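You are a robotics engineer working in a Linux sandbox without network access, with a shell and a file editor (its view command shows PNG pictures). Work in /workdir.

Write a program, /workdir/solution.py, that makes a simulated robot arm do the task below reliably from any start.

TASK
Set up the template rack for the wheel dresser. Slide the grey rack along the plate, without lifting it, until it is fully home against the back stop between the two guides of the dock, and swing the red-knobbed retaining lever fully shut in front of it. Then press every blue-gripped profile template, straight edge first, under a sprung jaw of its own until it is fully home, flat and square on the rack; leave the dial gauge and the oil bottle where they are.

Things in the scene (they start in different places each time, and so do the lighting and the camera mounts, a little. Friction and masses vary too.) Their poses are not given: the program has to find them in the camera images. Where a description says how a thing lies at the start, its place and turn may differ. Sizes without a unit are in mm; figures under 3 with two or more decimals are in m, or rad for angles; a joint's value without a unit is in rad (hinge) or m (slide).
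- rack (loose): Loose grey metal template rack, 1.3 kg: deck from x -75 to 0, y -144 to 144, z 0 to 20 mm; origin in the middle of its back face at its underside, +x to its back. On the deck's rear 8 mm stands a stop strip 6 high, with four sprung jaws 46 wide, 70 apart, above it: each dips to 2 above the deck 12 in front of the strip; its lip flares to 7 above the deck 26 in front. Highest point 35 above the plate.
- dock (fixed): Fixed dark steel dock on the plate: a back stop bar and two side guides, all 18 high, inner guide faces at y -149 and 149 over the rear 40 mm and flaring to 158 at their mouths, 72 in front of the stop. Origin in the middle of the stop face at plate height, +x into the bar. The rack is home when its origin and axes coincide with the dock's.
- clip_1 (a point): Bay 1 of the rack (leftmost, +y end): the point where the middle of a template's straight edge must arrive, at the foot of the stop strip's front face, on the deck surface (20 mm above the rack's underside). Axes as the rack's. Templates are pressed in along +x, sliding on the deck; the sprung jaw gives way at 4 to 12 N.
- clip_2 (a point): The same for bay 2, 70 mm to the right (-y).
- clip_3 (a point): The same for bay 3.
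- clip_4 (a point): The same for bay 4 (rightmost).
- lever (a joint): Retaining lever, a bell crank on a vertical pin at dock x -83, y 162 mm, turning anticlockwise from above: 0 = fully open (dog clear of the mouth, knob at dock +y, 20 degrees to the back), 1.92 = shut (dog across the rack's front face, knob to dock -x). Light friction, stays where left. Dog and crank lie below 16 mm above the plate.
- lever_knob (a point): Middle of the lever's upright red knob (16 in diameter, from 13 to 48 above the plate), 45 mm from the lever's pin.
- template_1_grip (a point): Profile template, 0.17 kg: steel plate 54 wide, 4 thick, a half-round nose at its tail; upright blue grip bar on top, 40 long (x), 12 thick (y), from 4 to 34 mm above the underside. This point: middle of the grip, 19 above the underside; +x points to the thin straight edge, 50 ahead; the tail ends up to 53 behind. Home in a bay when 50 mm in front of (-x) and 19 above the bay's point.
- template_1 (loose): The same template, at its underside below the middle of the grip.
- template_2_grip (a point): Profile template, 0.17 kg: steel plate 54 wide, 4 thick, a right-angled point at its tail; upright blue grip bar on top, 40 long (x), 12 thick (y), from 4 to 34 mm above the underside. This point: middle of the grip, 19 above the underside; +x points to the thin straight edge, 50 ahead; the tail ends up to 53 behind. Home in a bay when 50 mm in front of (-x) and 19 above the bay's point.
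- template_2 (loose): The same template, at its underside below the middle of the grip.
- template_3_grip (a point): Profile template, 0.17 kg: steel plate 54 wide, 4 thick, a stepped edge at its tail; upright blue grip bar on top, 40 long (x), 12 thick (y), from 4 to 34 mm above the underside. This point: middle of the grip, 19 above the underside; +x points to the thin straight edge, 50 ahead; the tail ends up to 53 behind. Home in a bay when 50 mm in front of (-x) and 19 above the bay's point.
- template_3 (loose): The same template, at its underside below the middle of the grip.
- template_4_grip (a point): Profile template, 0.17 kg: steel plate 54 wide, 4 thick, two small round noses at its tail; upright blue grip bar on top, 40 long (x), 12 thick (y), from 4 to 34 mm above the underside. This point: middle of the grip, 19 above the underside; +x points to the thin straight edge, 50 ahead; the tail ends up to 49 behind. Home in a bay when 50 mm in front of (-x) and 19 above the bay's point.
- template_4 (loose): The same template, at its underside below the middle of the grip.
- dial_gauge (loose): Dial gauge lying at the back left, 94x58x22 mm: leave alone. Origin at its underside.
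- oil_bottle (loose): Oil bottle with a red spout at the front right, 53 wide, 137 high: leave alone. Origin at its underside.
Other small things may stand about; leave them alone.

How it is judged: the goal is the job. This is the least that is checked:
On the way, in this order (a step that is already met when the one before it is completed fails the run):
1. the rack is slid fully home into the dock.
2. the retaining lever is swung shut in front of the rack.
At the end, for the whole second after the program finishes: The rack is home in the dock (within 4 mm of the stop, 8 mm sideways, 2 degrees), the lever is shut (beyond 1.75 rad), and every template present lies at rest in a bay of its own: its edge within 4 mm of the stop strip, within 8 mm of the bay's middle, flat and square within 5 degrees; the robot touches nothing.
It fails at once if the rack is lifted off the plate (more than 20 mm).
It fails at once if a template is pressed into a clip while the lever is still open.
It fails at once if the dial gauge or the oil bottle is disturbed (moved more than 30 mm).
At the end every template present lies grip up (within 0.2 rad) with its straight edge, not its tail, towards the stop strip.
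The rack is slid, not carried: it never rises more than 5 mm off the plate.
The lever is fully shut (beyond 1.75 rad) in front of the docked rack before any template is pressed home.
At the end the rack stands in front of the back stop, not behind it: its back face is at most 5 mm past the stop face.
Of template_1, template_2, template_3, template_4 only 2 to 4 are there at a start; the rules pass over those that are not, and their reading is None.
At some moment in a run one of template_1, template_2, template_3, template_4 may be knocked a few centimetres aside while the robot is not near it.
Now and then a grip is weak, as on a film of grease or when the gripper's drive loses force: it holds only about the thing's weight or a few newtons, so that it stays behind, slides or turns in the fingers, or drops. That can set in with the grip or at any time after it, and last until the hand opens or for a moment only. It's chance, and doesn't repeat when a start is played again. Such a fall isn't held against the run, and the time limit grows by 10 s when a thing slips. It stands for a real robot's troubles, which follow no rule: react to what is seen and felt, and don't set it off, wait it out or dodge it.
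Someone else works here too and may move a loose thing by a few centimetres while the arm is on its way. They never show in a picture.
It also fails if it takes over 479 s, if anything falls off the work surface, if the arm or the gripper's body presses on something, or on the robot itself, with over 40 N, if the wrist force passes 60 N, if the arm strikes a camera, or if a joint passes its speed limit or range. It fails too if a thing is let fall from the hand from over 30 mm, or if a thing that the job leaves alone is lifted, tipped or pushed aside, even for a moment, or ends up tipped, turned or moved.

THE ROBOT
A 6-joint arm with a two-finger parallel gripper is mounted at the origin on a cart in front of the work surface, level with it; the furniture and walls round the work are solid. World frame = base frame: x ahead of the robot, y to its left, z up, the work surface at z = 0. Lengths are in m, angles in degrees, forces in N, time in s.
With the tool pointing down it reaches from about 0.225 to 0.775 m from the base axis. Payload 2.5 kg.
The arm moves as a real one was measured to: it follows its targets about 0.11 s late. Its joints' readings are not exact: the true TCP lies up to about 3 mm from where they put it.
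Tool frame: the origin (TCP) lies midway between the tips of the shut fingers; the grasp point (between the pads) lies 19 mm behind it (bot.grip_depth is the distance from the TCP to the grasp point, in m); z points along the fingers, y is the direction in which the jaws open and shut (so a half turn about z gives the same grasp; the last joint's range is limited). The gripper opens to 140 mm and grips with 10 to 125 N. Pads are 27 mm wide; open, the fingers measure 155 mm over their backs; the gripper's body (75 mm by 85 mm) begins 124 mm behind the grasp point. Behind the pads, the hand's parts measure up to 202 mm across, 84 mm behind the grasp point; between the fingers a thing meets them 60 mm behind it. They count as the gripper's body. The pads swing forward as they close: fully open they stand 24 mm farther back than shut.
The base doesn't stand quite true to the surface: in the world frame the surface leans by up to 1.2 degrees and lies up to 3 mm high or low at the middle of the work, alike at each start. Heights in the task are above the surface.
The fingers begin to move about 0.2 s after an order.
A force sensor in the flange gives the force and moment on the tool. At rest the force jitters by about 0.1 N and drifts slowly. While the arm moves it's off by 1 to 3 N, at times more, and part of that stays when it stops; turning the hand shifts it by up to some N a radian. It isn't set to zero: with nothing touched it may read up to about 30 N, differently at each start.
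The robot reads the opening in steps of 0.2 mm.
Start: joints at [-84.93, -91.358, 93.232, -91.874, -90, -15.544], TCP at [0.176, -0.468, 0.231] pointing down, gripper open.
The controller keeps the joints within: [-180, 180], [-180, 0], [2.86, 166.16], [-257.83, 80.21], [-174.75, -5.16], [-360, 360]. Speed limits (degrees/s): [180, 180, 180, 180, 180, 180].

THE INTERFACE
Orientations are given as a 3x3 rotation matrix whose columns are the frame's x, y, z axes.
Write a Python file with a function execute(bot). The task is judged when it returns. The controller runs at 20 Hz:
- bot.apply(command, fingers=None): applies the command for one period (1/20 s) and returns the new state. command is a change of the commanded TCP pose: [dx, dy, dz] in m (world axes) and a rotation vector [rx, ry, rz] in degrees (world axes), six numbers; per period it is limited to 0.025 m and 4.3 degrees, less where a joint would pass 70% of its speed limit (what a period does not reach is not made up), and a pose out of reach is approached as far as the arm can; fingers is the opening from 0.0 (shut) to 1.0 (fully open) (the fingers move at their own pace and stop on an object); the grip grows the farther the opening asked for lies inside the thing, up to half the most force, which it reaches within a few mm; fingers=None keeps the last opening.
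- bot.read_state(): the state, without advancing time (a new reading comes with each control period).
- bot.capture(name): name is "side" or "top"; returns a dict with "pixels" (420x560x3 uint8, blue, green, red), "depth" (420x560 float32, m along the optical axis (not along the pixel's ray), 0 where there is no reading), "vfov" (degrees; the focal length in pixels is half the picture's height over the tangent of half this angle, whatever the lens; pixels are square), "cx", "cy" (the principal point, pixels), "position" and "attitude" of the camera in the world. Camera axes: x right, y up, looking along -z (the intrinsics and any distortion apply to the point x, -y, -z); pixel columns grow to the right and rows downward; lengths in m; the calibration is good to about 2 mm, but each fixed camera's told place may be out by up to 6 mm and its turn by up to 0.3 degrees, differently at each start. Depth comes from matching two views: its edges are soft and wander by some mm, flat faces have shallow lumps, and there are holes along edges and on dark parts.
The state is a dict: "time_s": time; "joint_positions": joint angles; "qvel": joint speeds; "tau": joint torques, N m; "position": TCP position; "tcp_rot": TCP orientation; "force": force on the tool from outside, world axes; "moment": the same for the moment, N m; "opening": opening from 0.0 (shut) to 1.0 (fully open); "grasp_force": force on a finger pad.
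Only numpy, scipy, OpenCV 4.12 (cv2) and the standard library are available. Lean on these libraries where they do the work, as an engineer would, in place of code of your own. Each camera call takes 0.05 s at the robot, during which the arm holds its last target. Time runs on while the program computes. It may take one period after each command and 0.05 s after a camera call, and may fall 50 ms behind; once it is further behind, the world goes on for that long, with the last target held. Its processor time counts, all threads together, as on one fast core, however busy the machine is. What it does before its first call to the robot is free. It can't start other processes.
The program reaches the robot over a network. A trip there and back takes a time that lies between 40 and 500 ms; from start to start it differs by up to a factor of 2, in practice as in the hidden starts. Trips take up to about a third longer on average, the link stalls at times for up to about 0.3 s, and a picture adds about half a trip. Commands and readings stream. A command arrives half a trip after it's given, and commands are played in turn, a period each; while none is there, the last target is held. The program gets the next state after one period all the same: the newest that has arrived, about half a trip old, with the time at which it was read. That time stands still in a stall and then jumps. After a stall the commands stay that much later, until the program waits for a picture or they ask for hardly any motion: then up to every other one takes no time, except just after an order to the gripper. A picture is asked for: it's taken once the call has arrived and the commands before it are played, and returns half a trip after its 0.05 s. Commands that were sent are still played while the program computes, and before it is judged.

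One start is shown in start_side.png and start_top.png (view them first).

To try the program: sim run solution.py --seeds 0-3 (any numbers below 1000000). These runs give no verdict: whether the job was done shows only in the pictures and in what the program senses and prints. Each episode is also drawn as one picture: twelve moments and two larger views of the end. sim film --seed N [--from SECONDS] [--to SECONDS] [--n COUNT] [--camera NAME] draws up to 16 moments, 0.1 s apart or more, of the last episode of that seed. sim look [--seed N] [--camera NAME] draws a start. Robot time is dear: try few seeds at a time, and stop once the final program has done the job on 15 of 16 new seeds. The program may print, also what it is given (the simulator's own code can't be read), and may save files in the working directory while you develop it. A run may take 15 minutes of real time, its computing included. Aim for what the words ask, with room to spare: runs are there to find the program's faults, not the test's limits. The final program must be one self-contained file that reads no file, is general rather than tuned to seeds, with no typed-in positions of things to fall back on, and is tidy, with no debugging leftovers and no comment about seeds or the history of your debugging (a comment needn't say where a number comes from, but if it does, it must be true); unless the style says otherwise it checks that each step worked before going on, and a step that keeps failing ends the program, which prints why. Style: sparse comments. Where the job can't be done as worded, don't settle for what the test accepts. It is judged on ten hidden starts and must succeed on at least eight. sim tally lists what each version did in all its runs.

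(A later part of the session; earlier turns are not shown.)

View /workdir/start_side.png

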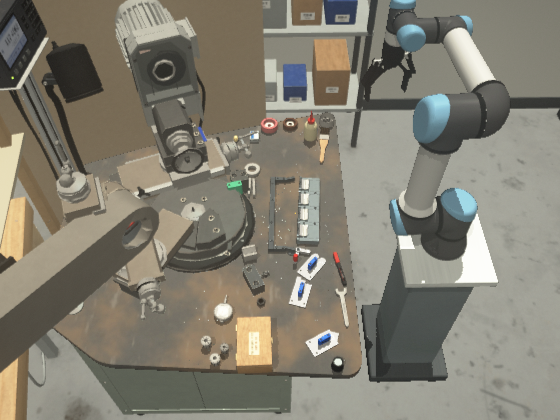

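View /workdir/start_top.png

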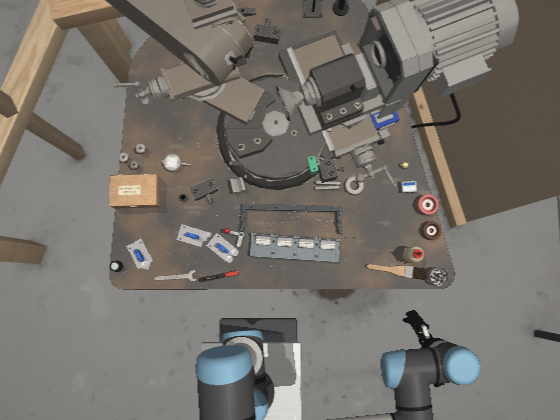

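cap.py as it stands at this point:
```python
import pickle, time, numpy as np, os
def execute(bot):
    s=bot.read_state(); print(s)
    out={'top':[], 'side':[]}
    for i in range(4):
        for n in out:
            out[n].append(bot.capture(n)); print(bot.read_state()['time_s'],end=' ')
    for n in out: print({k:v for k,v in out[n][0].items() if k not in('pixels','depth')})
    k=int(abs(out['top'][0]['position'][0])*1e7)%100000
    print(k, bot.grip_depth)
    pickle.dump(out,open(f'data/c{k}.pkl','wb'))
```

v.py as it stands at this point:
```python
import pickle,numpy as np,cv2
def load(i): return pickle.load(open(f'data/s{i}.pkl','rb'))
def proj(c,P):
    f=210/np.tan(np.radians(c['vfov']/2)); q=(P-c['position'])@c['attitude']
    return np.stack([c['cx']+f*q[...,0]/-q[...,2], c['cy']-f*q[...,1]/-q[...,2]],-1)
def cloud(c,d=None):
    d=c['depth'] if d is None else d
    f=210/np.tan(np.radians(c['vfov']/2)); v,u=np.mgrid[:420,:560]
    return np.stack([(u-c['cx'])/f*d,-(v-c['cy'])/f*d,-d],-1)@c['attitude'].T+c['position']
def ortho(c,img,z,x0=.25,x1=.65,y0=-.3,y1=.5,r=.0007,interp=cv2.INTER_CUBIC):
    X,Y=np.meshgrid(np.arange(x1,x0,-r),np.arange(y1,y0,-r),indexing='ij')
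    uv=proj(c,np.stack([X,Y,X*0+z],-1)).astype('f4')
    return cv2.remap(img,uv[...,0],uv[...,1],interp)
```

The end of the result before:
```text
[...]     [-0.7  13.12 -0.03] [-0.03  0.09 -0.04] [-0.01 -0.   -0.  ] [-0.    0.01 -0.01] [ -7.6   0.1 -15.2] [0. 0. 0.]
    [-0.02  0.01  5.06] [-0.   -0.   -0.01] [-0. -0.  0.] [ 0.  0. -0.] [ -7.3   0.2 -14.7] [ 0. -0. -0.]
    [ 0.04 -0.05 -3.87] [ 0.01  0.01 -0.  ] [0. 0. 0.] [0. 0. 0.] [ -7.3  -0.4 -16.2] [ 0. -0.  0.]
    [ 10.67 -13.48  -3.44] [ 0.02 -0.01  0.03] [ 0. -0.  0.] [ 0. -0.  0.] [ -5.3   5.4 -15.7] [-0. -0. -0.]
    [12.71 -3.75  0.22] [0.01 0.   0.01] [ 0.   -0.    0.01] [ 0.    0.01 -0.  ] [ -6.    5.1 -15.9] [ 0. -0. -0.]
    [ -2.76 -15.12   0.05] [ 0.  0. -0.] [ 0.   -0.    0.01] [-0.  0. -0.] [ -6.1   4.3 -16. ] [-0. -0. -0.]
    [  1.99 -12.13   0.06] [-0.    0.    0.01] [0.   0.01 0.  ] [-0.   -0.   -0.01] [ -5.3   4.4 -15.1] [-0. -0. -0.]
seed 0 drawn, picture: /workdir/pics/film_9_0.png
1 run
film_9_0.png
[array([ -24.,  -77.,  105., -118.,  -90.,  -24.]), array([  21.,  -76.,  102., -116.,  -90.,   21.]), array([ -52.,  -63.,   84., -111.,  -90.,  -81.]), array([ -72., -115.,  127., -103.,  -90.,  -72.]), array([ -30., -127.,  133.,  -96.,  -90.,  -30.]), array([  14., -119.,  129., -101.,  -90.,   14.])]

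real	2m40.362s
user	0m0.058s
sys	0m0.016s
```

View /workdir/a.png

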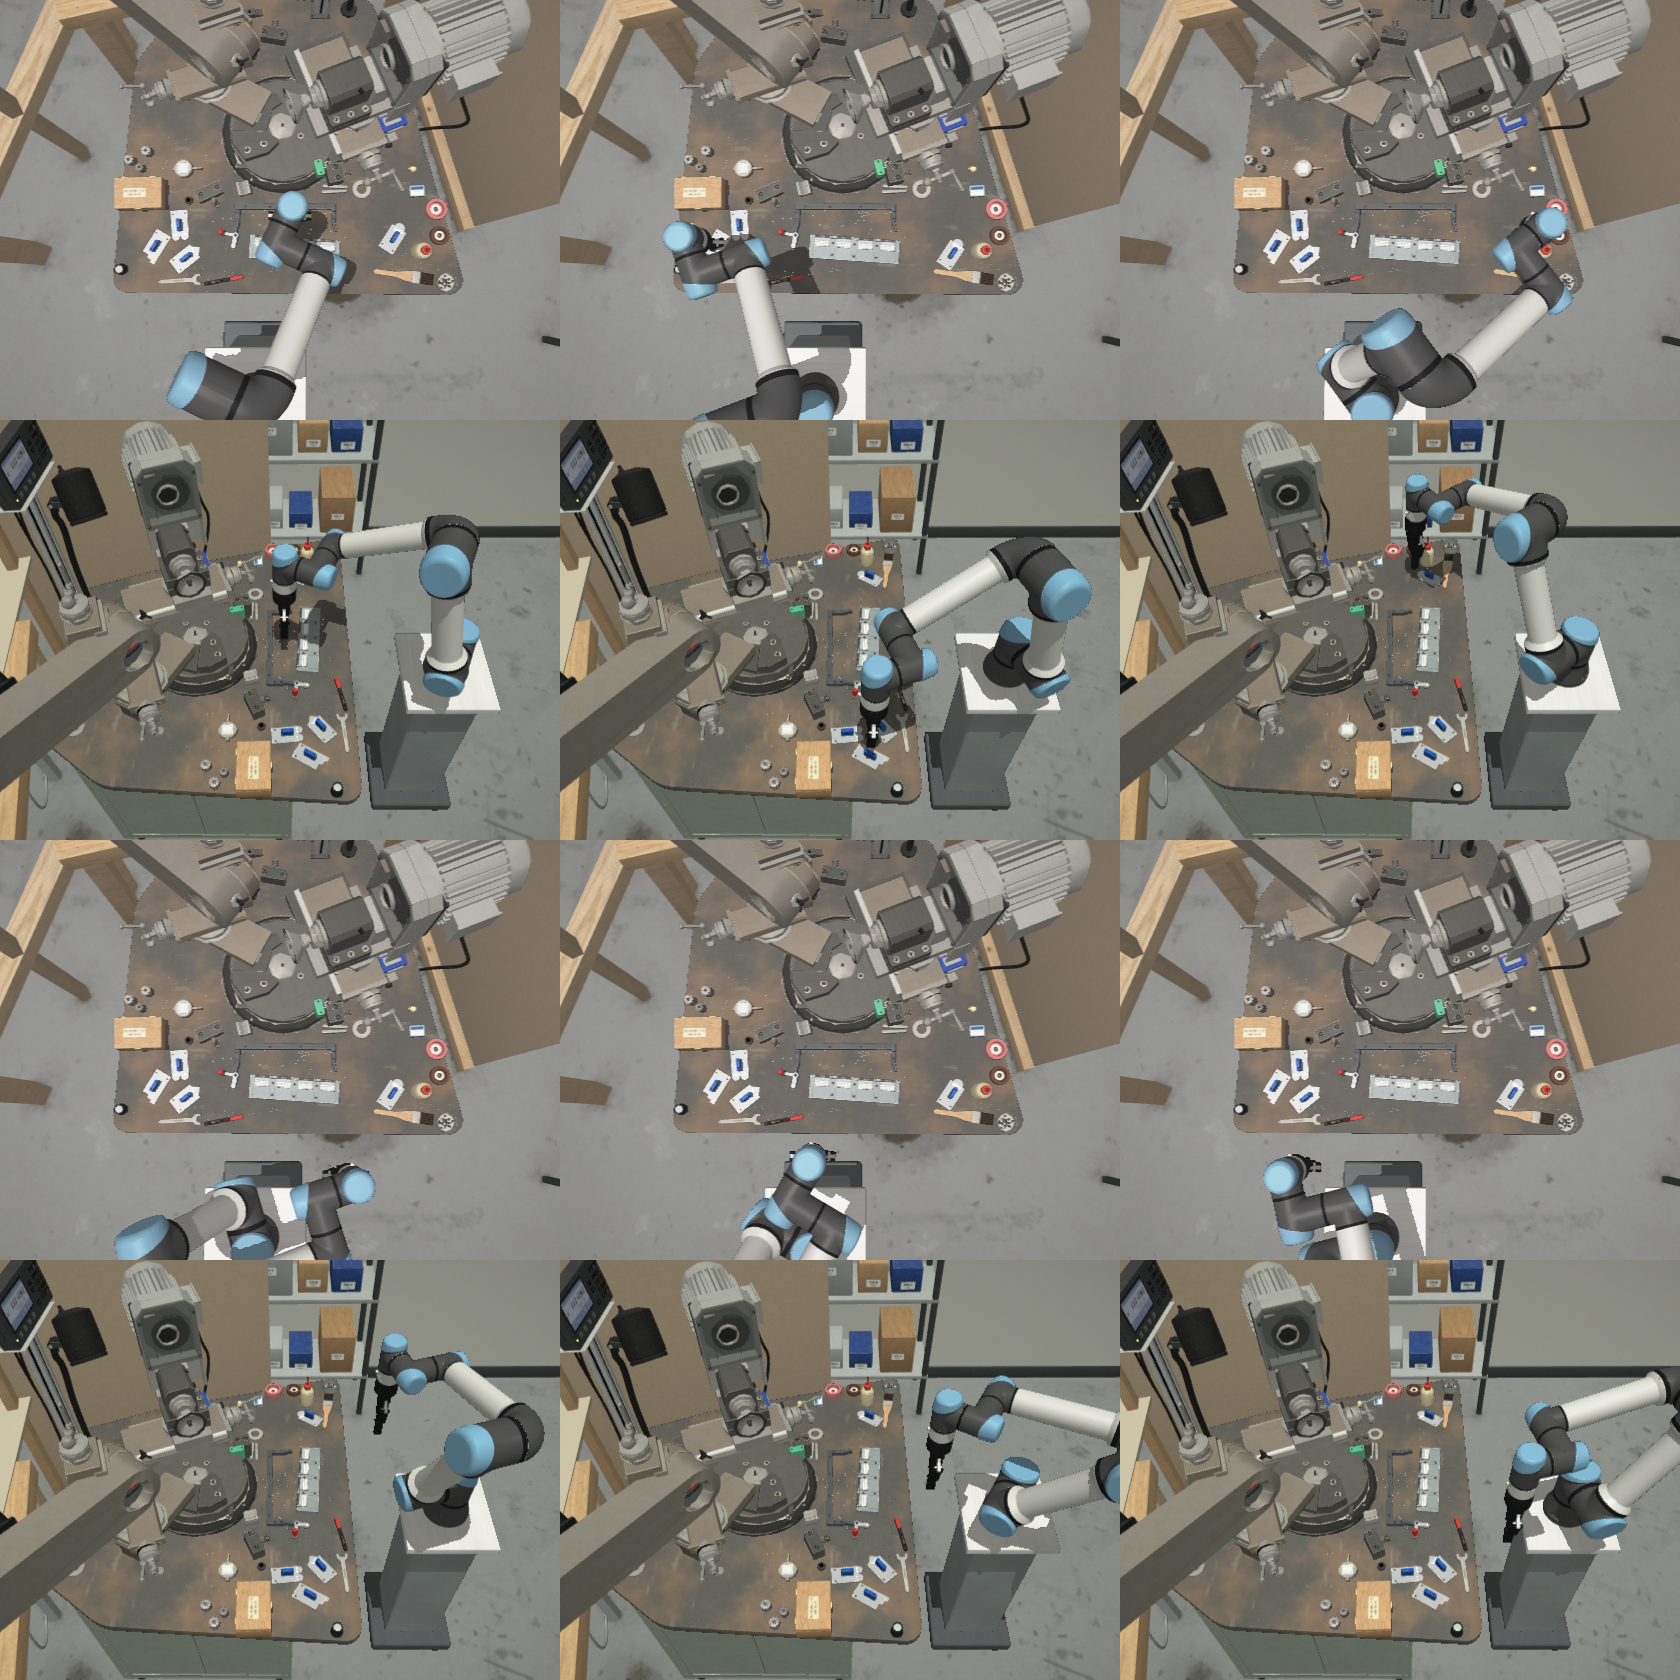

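```bash
cd /workdir; cat > cap.py <<'E'
import pickle
def execute(bot):
    out={n:[bot.capture(n) for i in range(k)] for n,k in(('top',3),('side',2))}
    k=int(abs(out['top'][0]['position'][0])*1e7)%100000
    print('KEY',k)
    pickle.dump(out,open(f'data/c{k}.pkl','wb'))
E
i=8; for k in $(sim run cap.py --seeds 8-23 | awk '/KEY/{print $2}'); do mv data/c$k.pkl data/s$i.pkl; i=$((i+1)); done
cat > e1.py <<'E'
from v import *
cv2.imwrite('b.png',np.vstack([np.hstack([ortho(load(i)['top'][0],load(i)['top'][0]['pixels'],.01,x0=.3,y0=-.65,y1=.5,r=.0015) for i in (j,j+1)]) for j in range(8,24,2)]))
tiles=[]
for i in range(24):
  d=load(i);o=[]
  for n in d:
    c=d[n][0];P=cloud(c,np.median([k['depth'] for k in d[n]],0)).reshape(-1,3)
    P=P[(P[:,0]>.34)&(P[:,0]<.65)&(abs(P[:,1])<.45)&(abs(P[:,2])<.04)]
    A=np.c_[P[:,0]-.55,P[:,1]+.1,P[:,0]*0+1];m=P[:,0]>0
    for t in(.01,.007,.006,.006,.006):
      w=np.linalg.lstsq(A[m],P[m,2],rcond=None)[0];m=abs(A@w-P[:,2])<t
    o.append((w*1e3).round(1))
  print(i,*o)
  c=d['top'][0];im=ortho(c,c['pixels'],.022,x0=.33,x1=.63,y0=-.55,y1=.5,r=.001).astype(float)
  b=(im[...,0]-im[...,2])>55
  n,l,st,ce=cv2.connectedComponentsWithStats(b.astype('u1'))
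  for k in range(1,n):
    if st[k,4]<200: continue
    p=np.array([.63,.5])-np.argwhere(l==k)*.001;m=p.mean(0);e=np.linalg.eigh(np.cov(p.T))[1][:,1]
    u,v=np.meshgrid(np.arange(.07,-.0699,-.0004),np.arange(.04,-.0399,-.0004),indexing='ij')
    uv=proj(c,np.stack([m[0]+u*e[0]-v*e[1],m[1]+u*e[1]+v*e[0],u*0+.004],-1)).astype('f4')
    tiles.append(cv2.remap(c['pixels'],uv[...,0],uv[...,1],cv2.INTER_CUBIC))
print(len(tiles))
cv2.imwrite('a.png',np.vstack([np.hstack(tiles[j:j+9]) for j in range(0,36,9)]))
E
python3 e1.py
```

View /workdir/a.png

View /workdir/b.png

View /workdir/pics/film_9_0.png

```text
0 [ -5.9 -10.2   2.6] [-4.8 -8.6 -5.6]
1 [-3.1 -7.   2.3] [-1.7 -9.9  5. ]
2 [-3.9 -7.1  6. ] [ 5.6 -5.  -2.8]
3 [ -4.8 -13.3   8.9] [ -3.5 -15.5  10. ]
4 [ -8.6 -11.   -6.2] [-11.1  -8.6  -0. ]
5 [-3.9 -9.7 -6.1] [-4.7 -6.5  5.1]
6 [ -2.7 -13.8  10.7] [  5.6 -11.2   5.9]
7 [-1.6 -9.3  2.4] [-5.2 -9.7  1.2]
8 [-4.5 -8.5  5.6] [ -4.2 -13.1  11.7]
9 [ -1.3 -10.5   0.5] [-7.  -6.7 -7.2]
10 [-4.6 -6.3 -0.2] [-7.7 -9.3 -1.5]
11 [ -8.3 -10.2   2.7] [ 1.6 -7.7  8.5]
12 [-1.8 -7.   7.9] [  0.7 -13.    3. ]
13 [ 1.2 -9.1 10.3] [-5.6 -9.1  2.4]
14 [-3.7 -9.5  6. ] [ 0.7 -9.4 -2.7]
15 [-9.7 -8.   3.1] [ -6.4 -11.3   0.3]
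16 [ -2.9 -14.4  10. ] [ -3.3 -15.1   4.9]
17 [-0.6 -9.8  2.3] [-10.4 -13.5   5.5]
18 [-7.1 -6.2  2.5] [-9.  -9.4 -3.1]
19 [-1.5 -8.3  3.4] [-2.6 -9.9 -1.3]
20 [ -2.8 -14.9  10.1] [ -0.6 -12.3   9.4]
21 [ 4.  -6.  13.6] [-4.2 -9.3  0.6]
22 [ 1.7 -9.1 10. ] [-5.5 -8.3  5.4]
23 [ -1.  -10.6   3.1] [ -8.3 -10.9   6.1]
69
```

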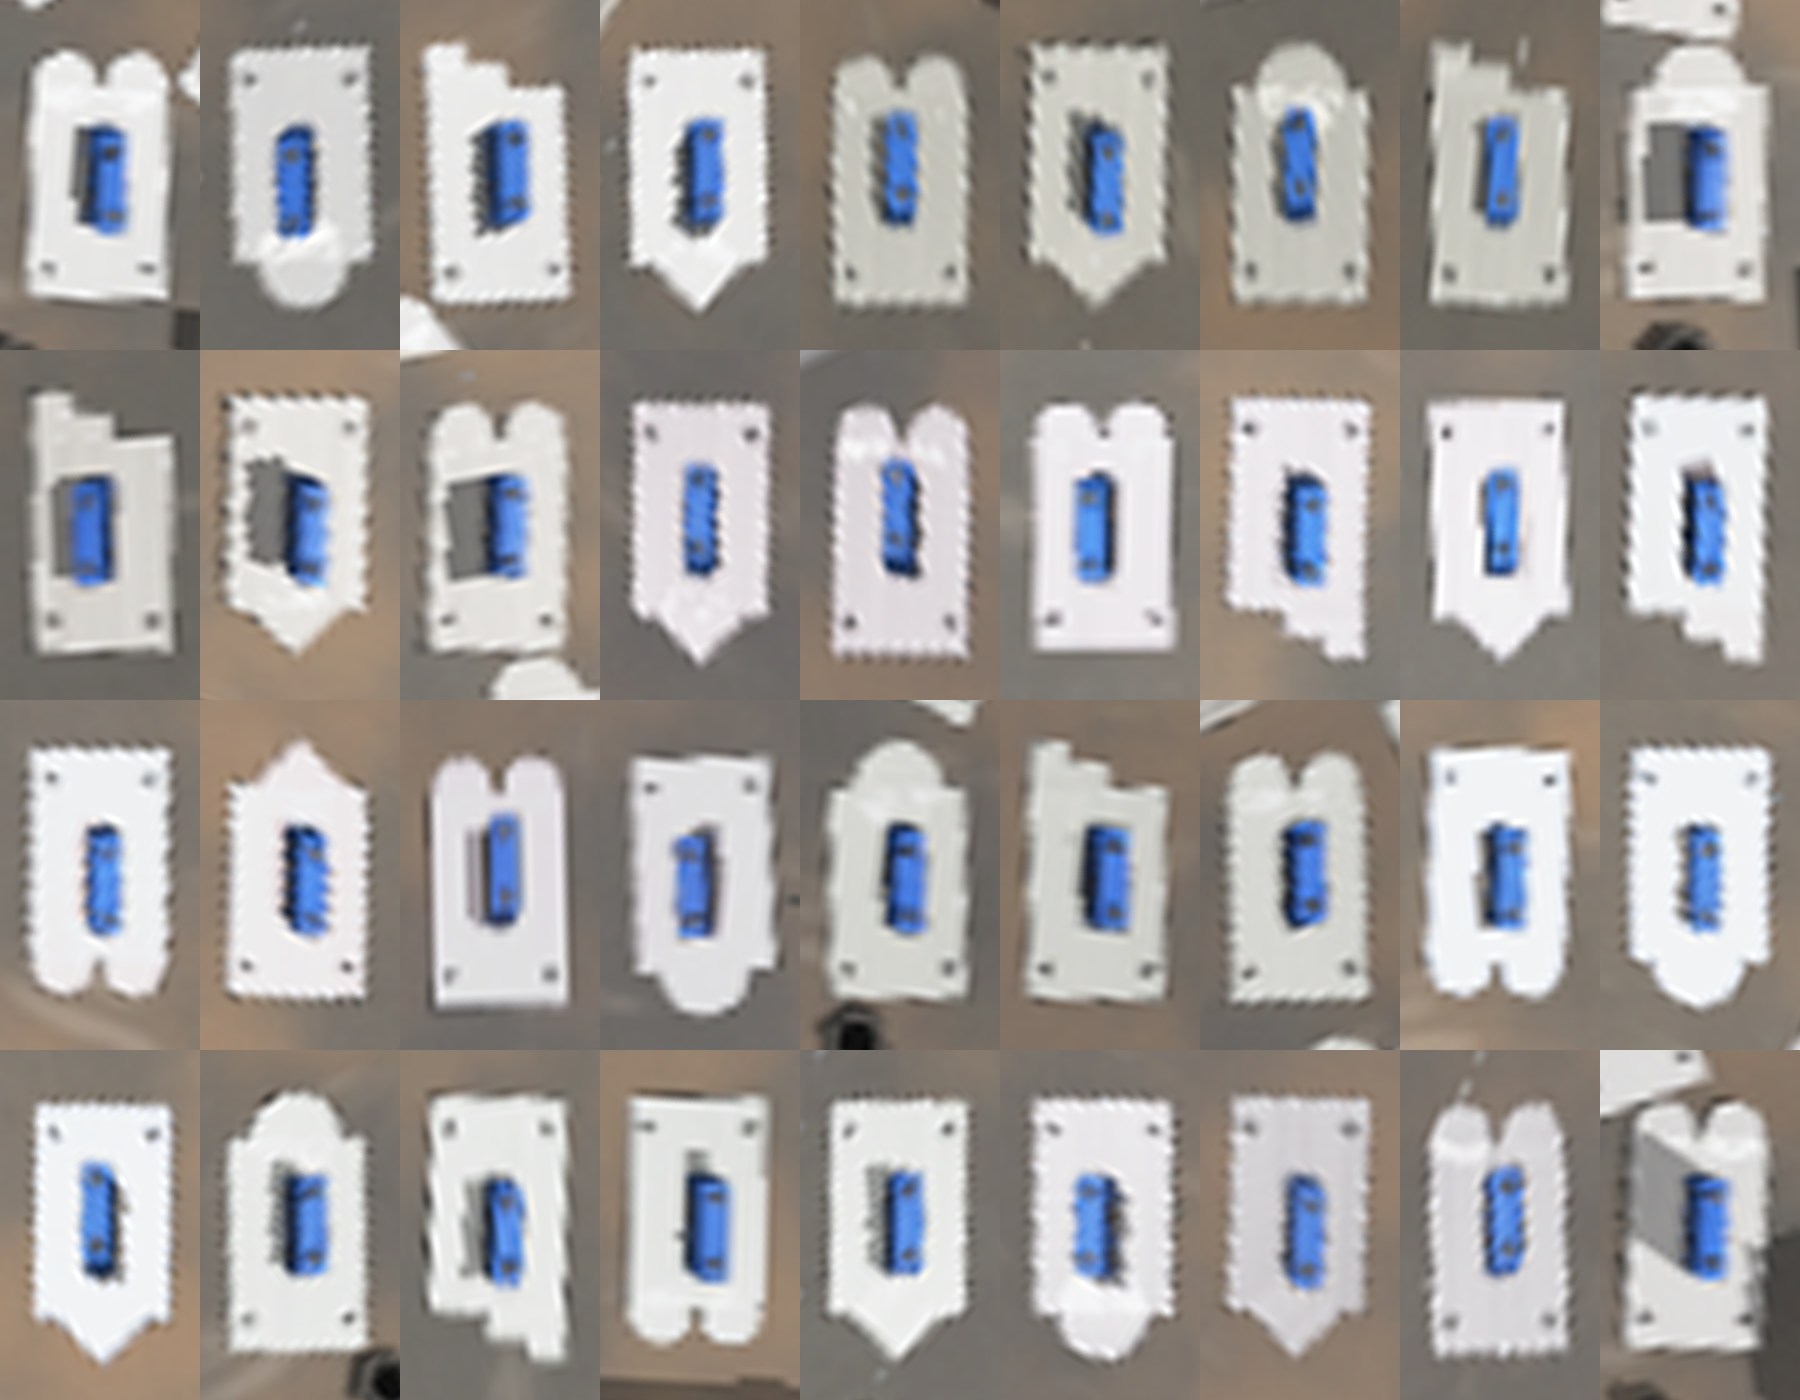

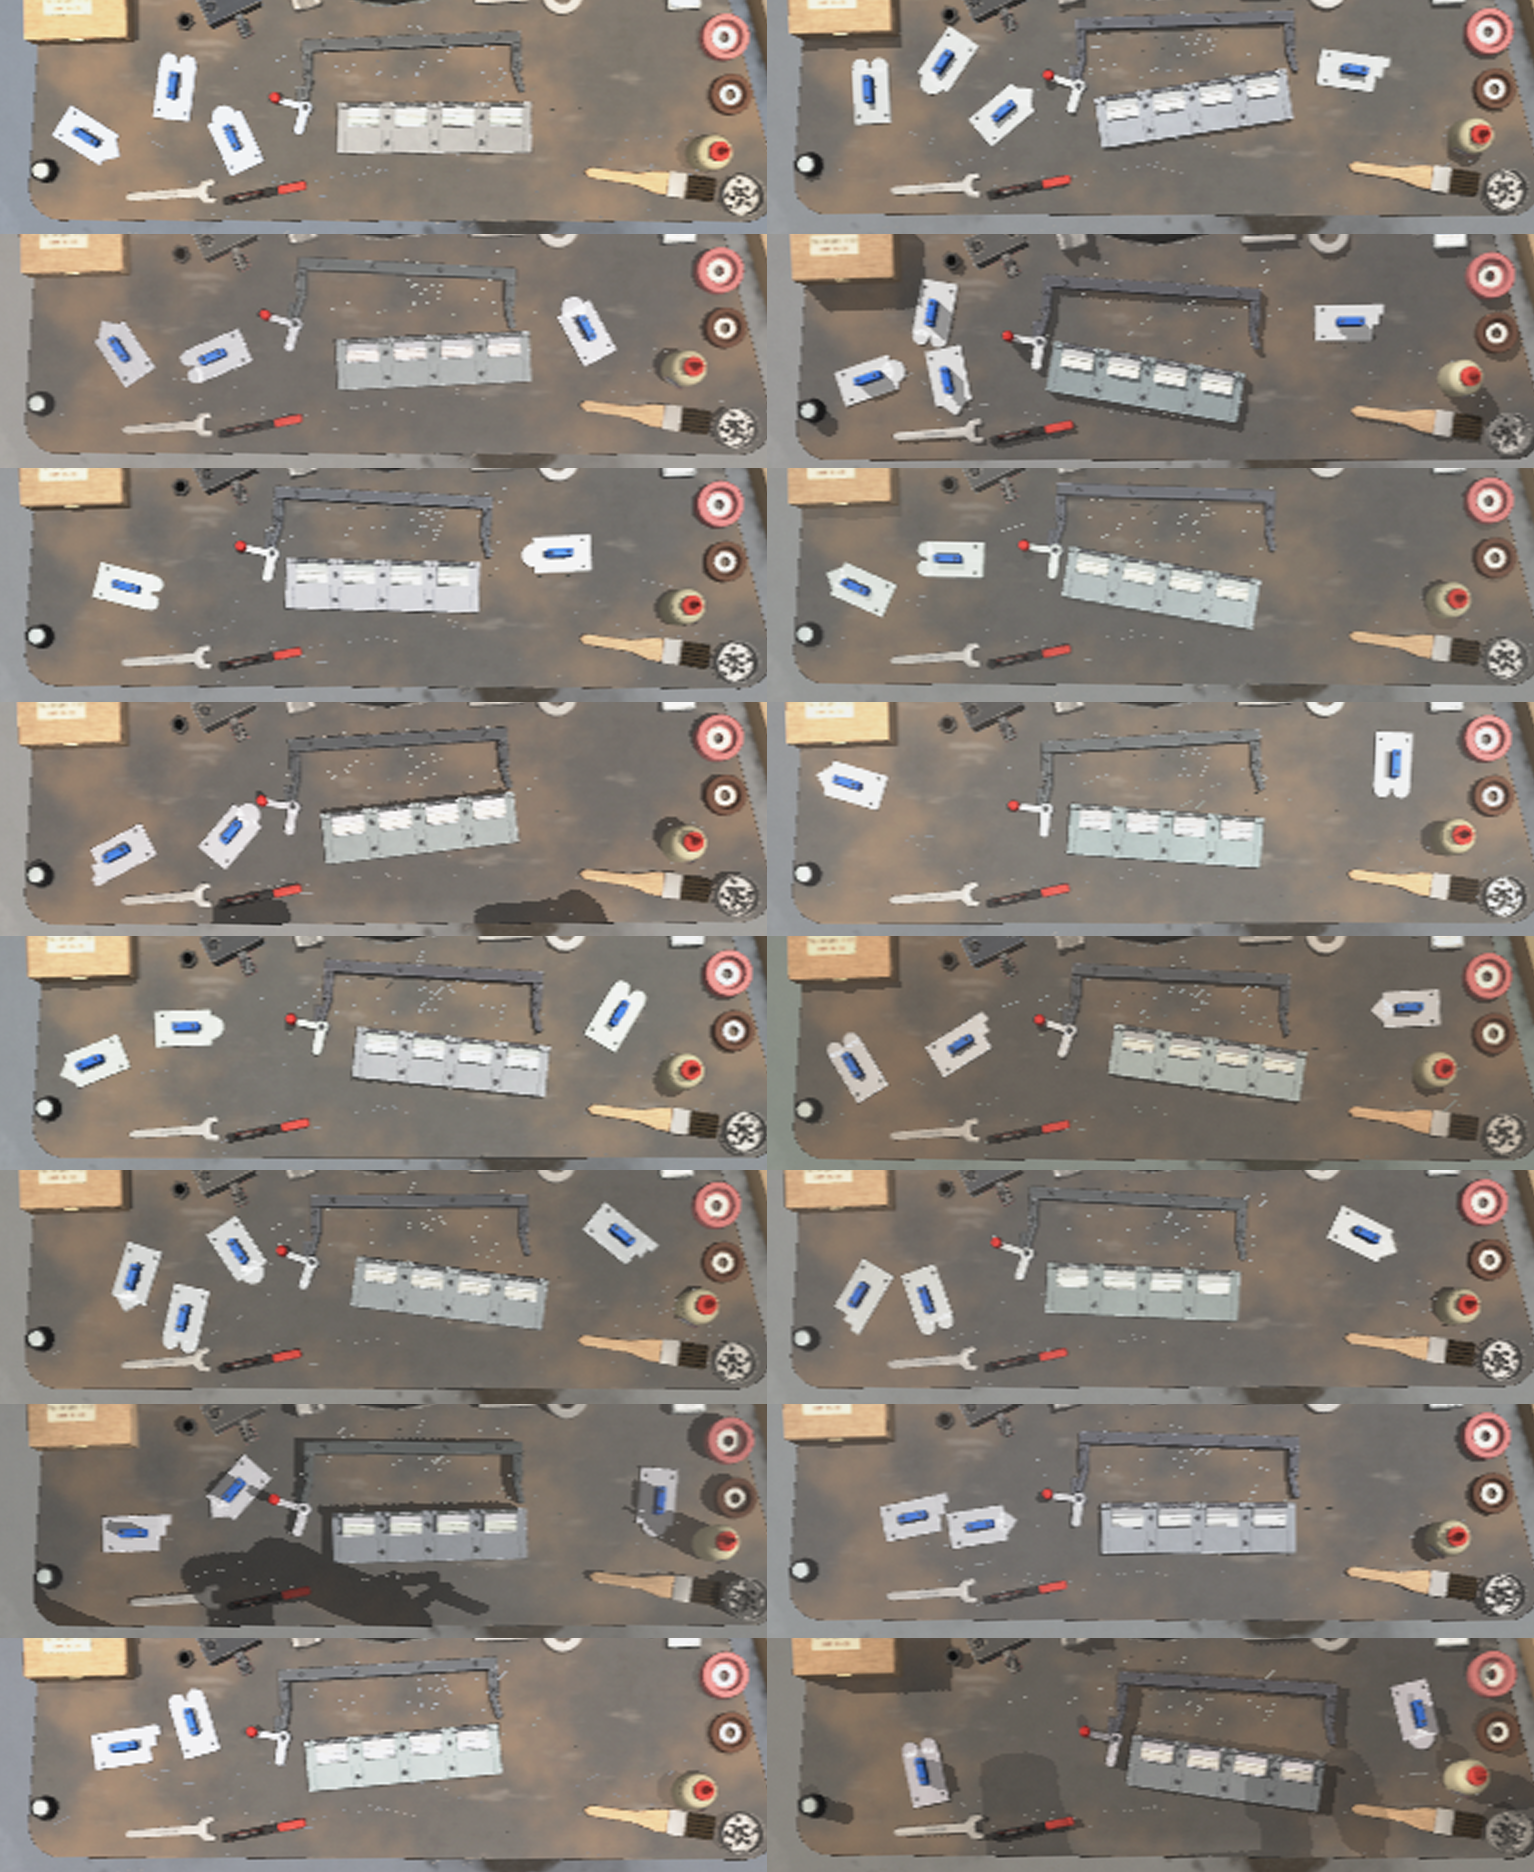

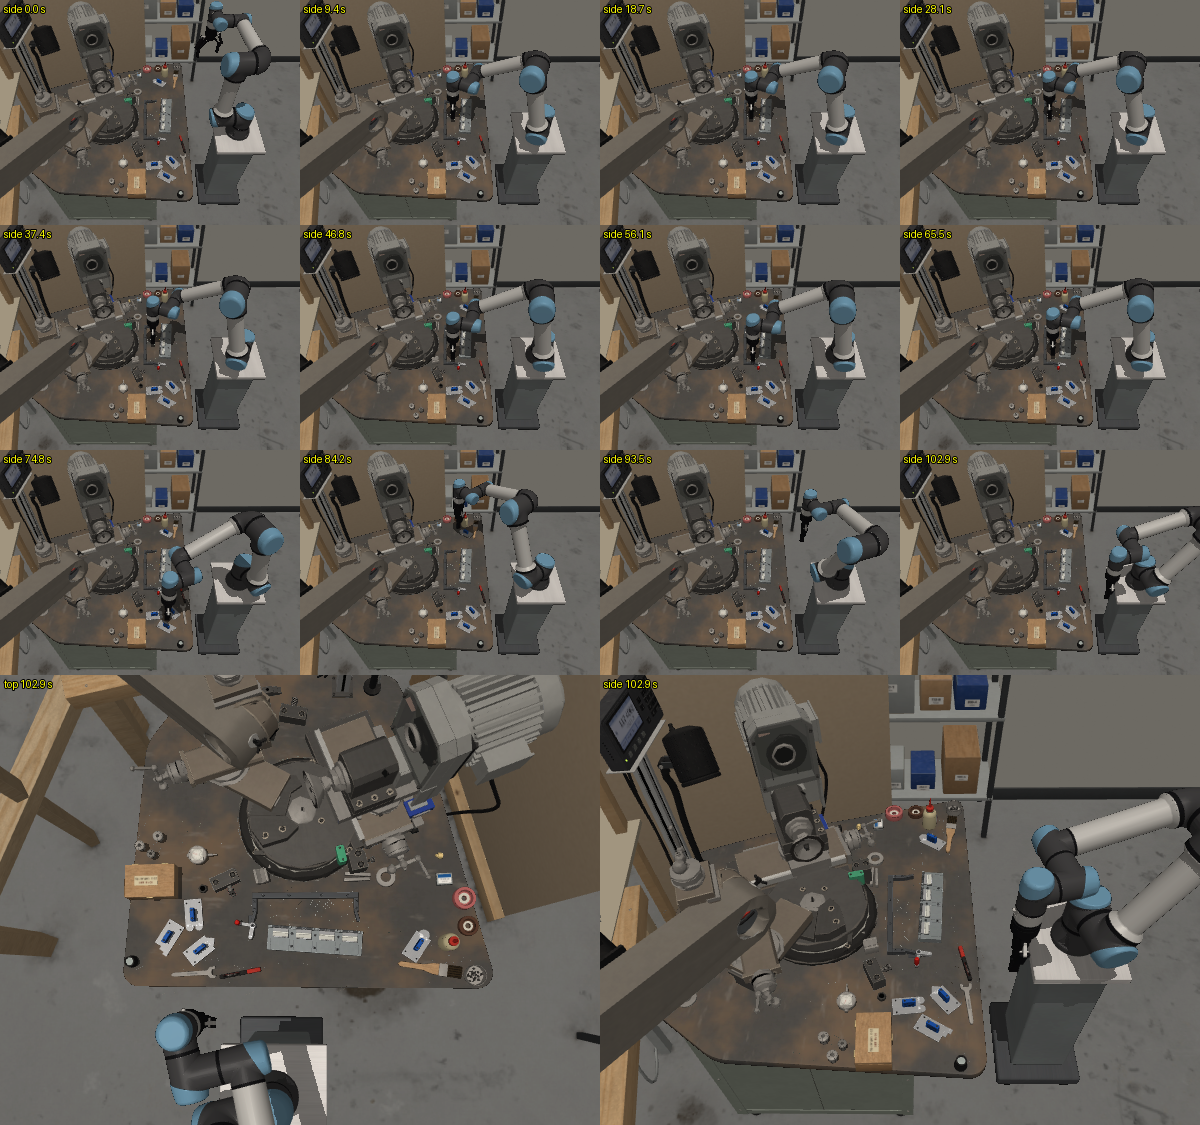

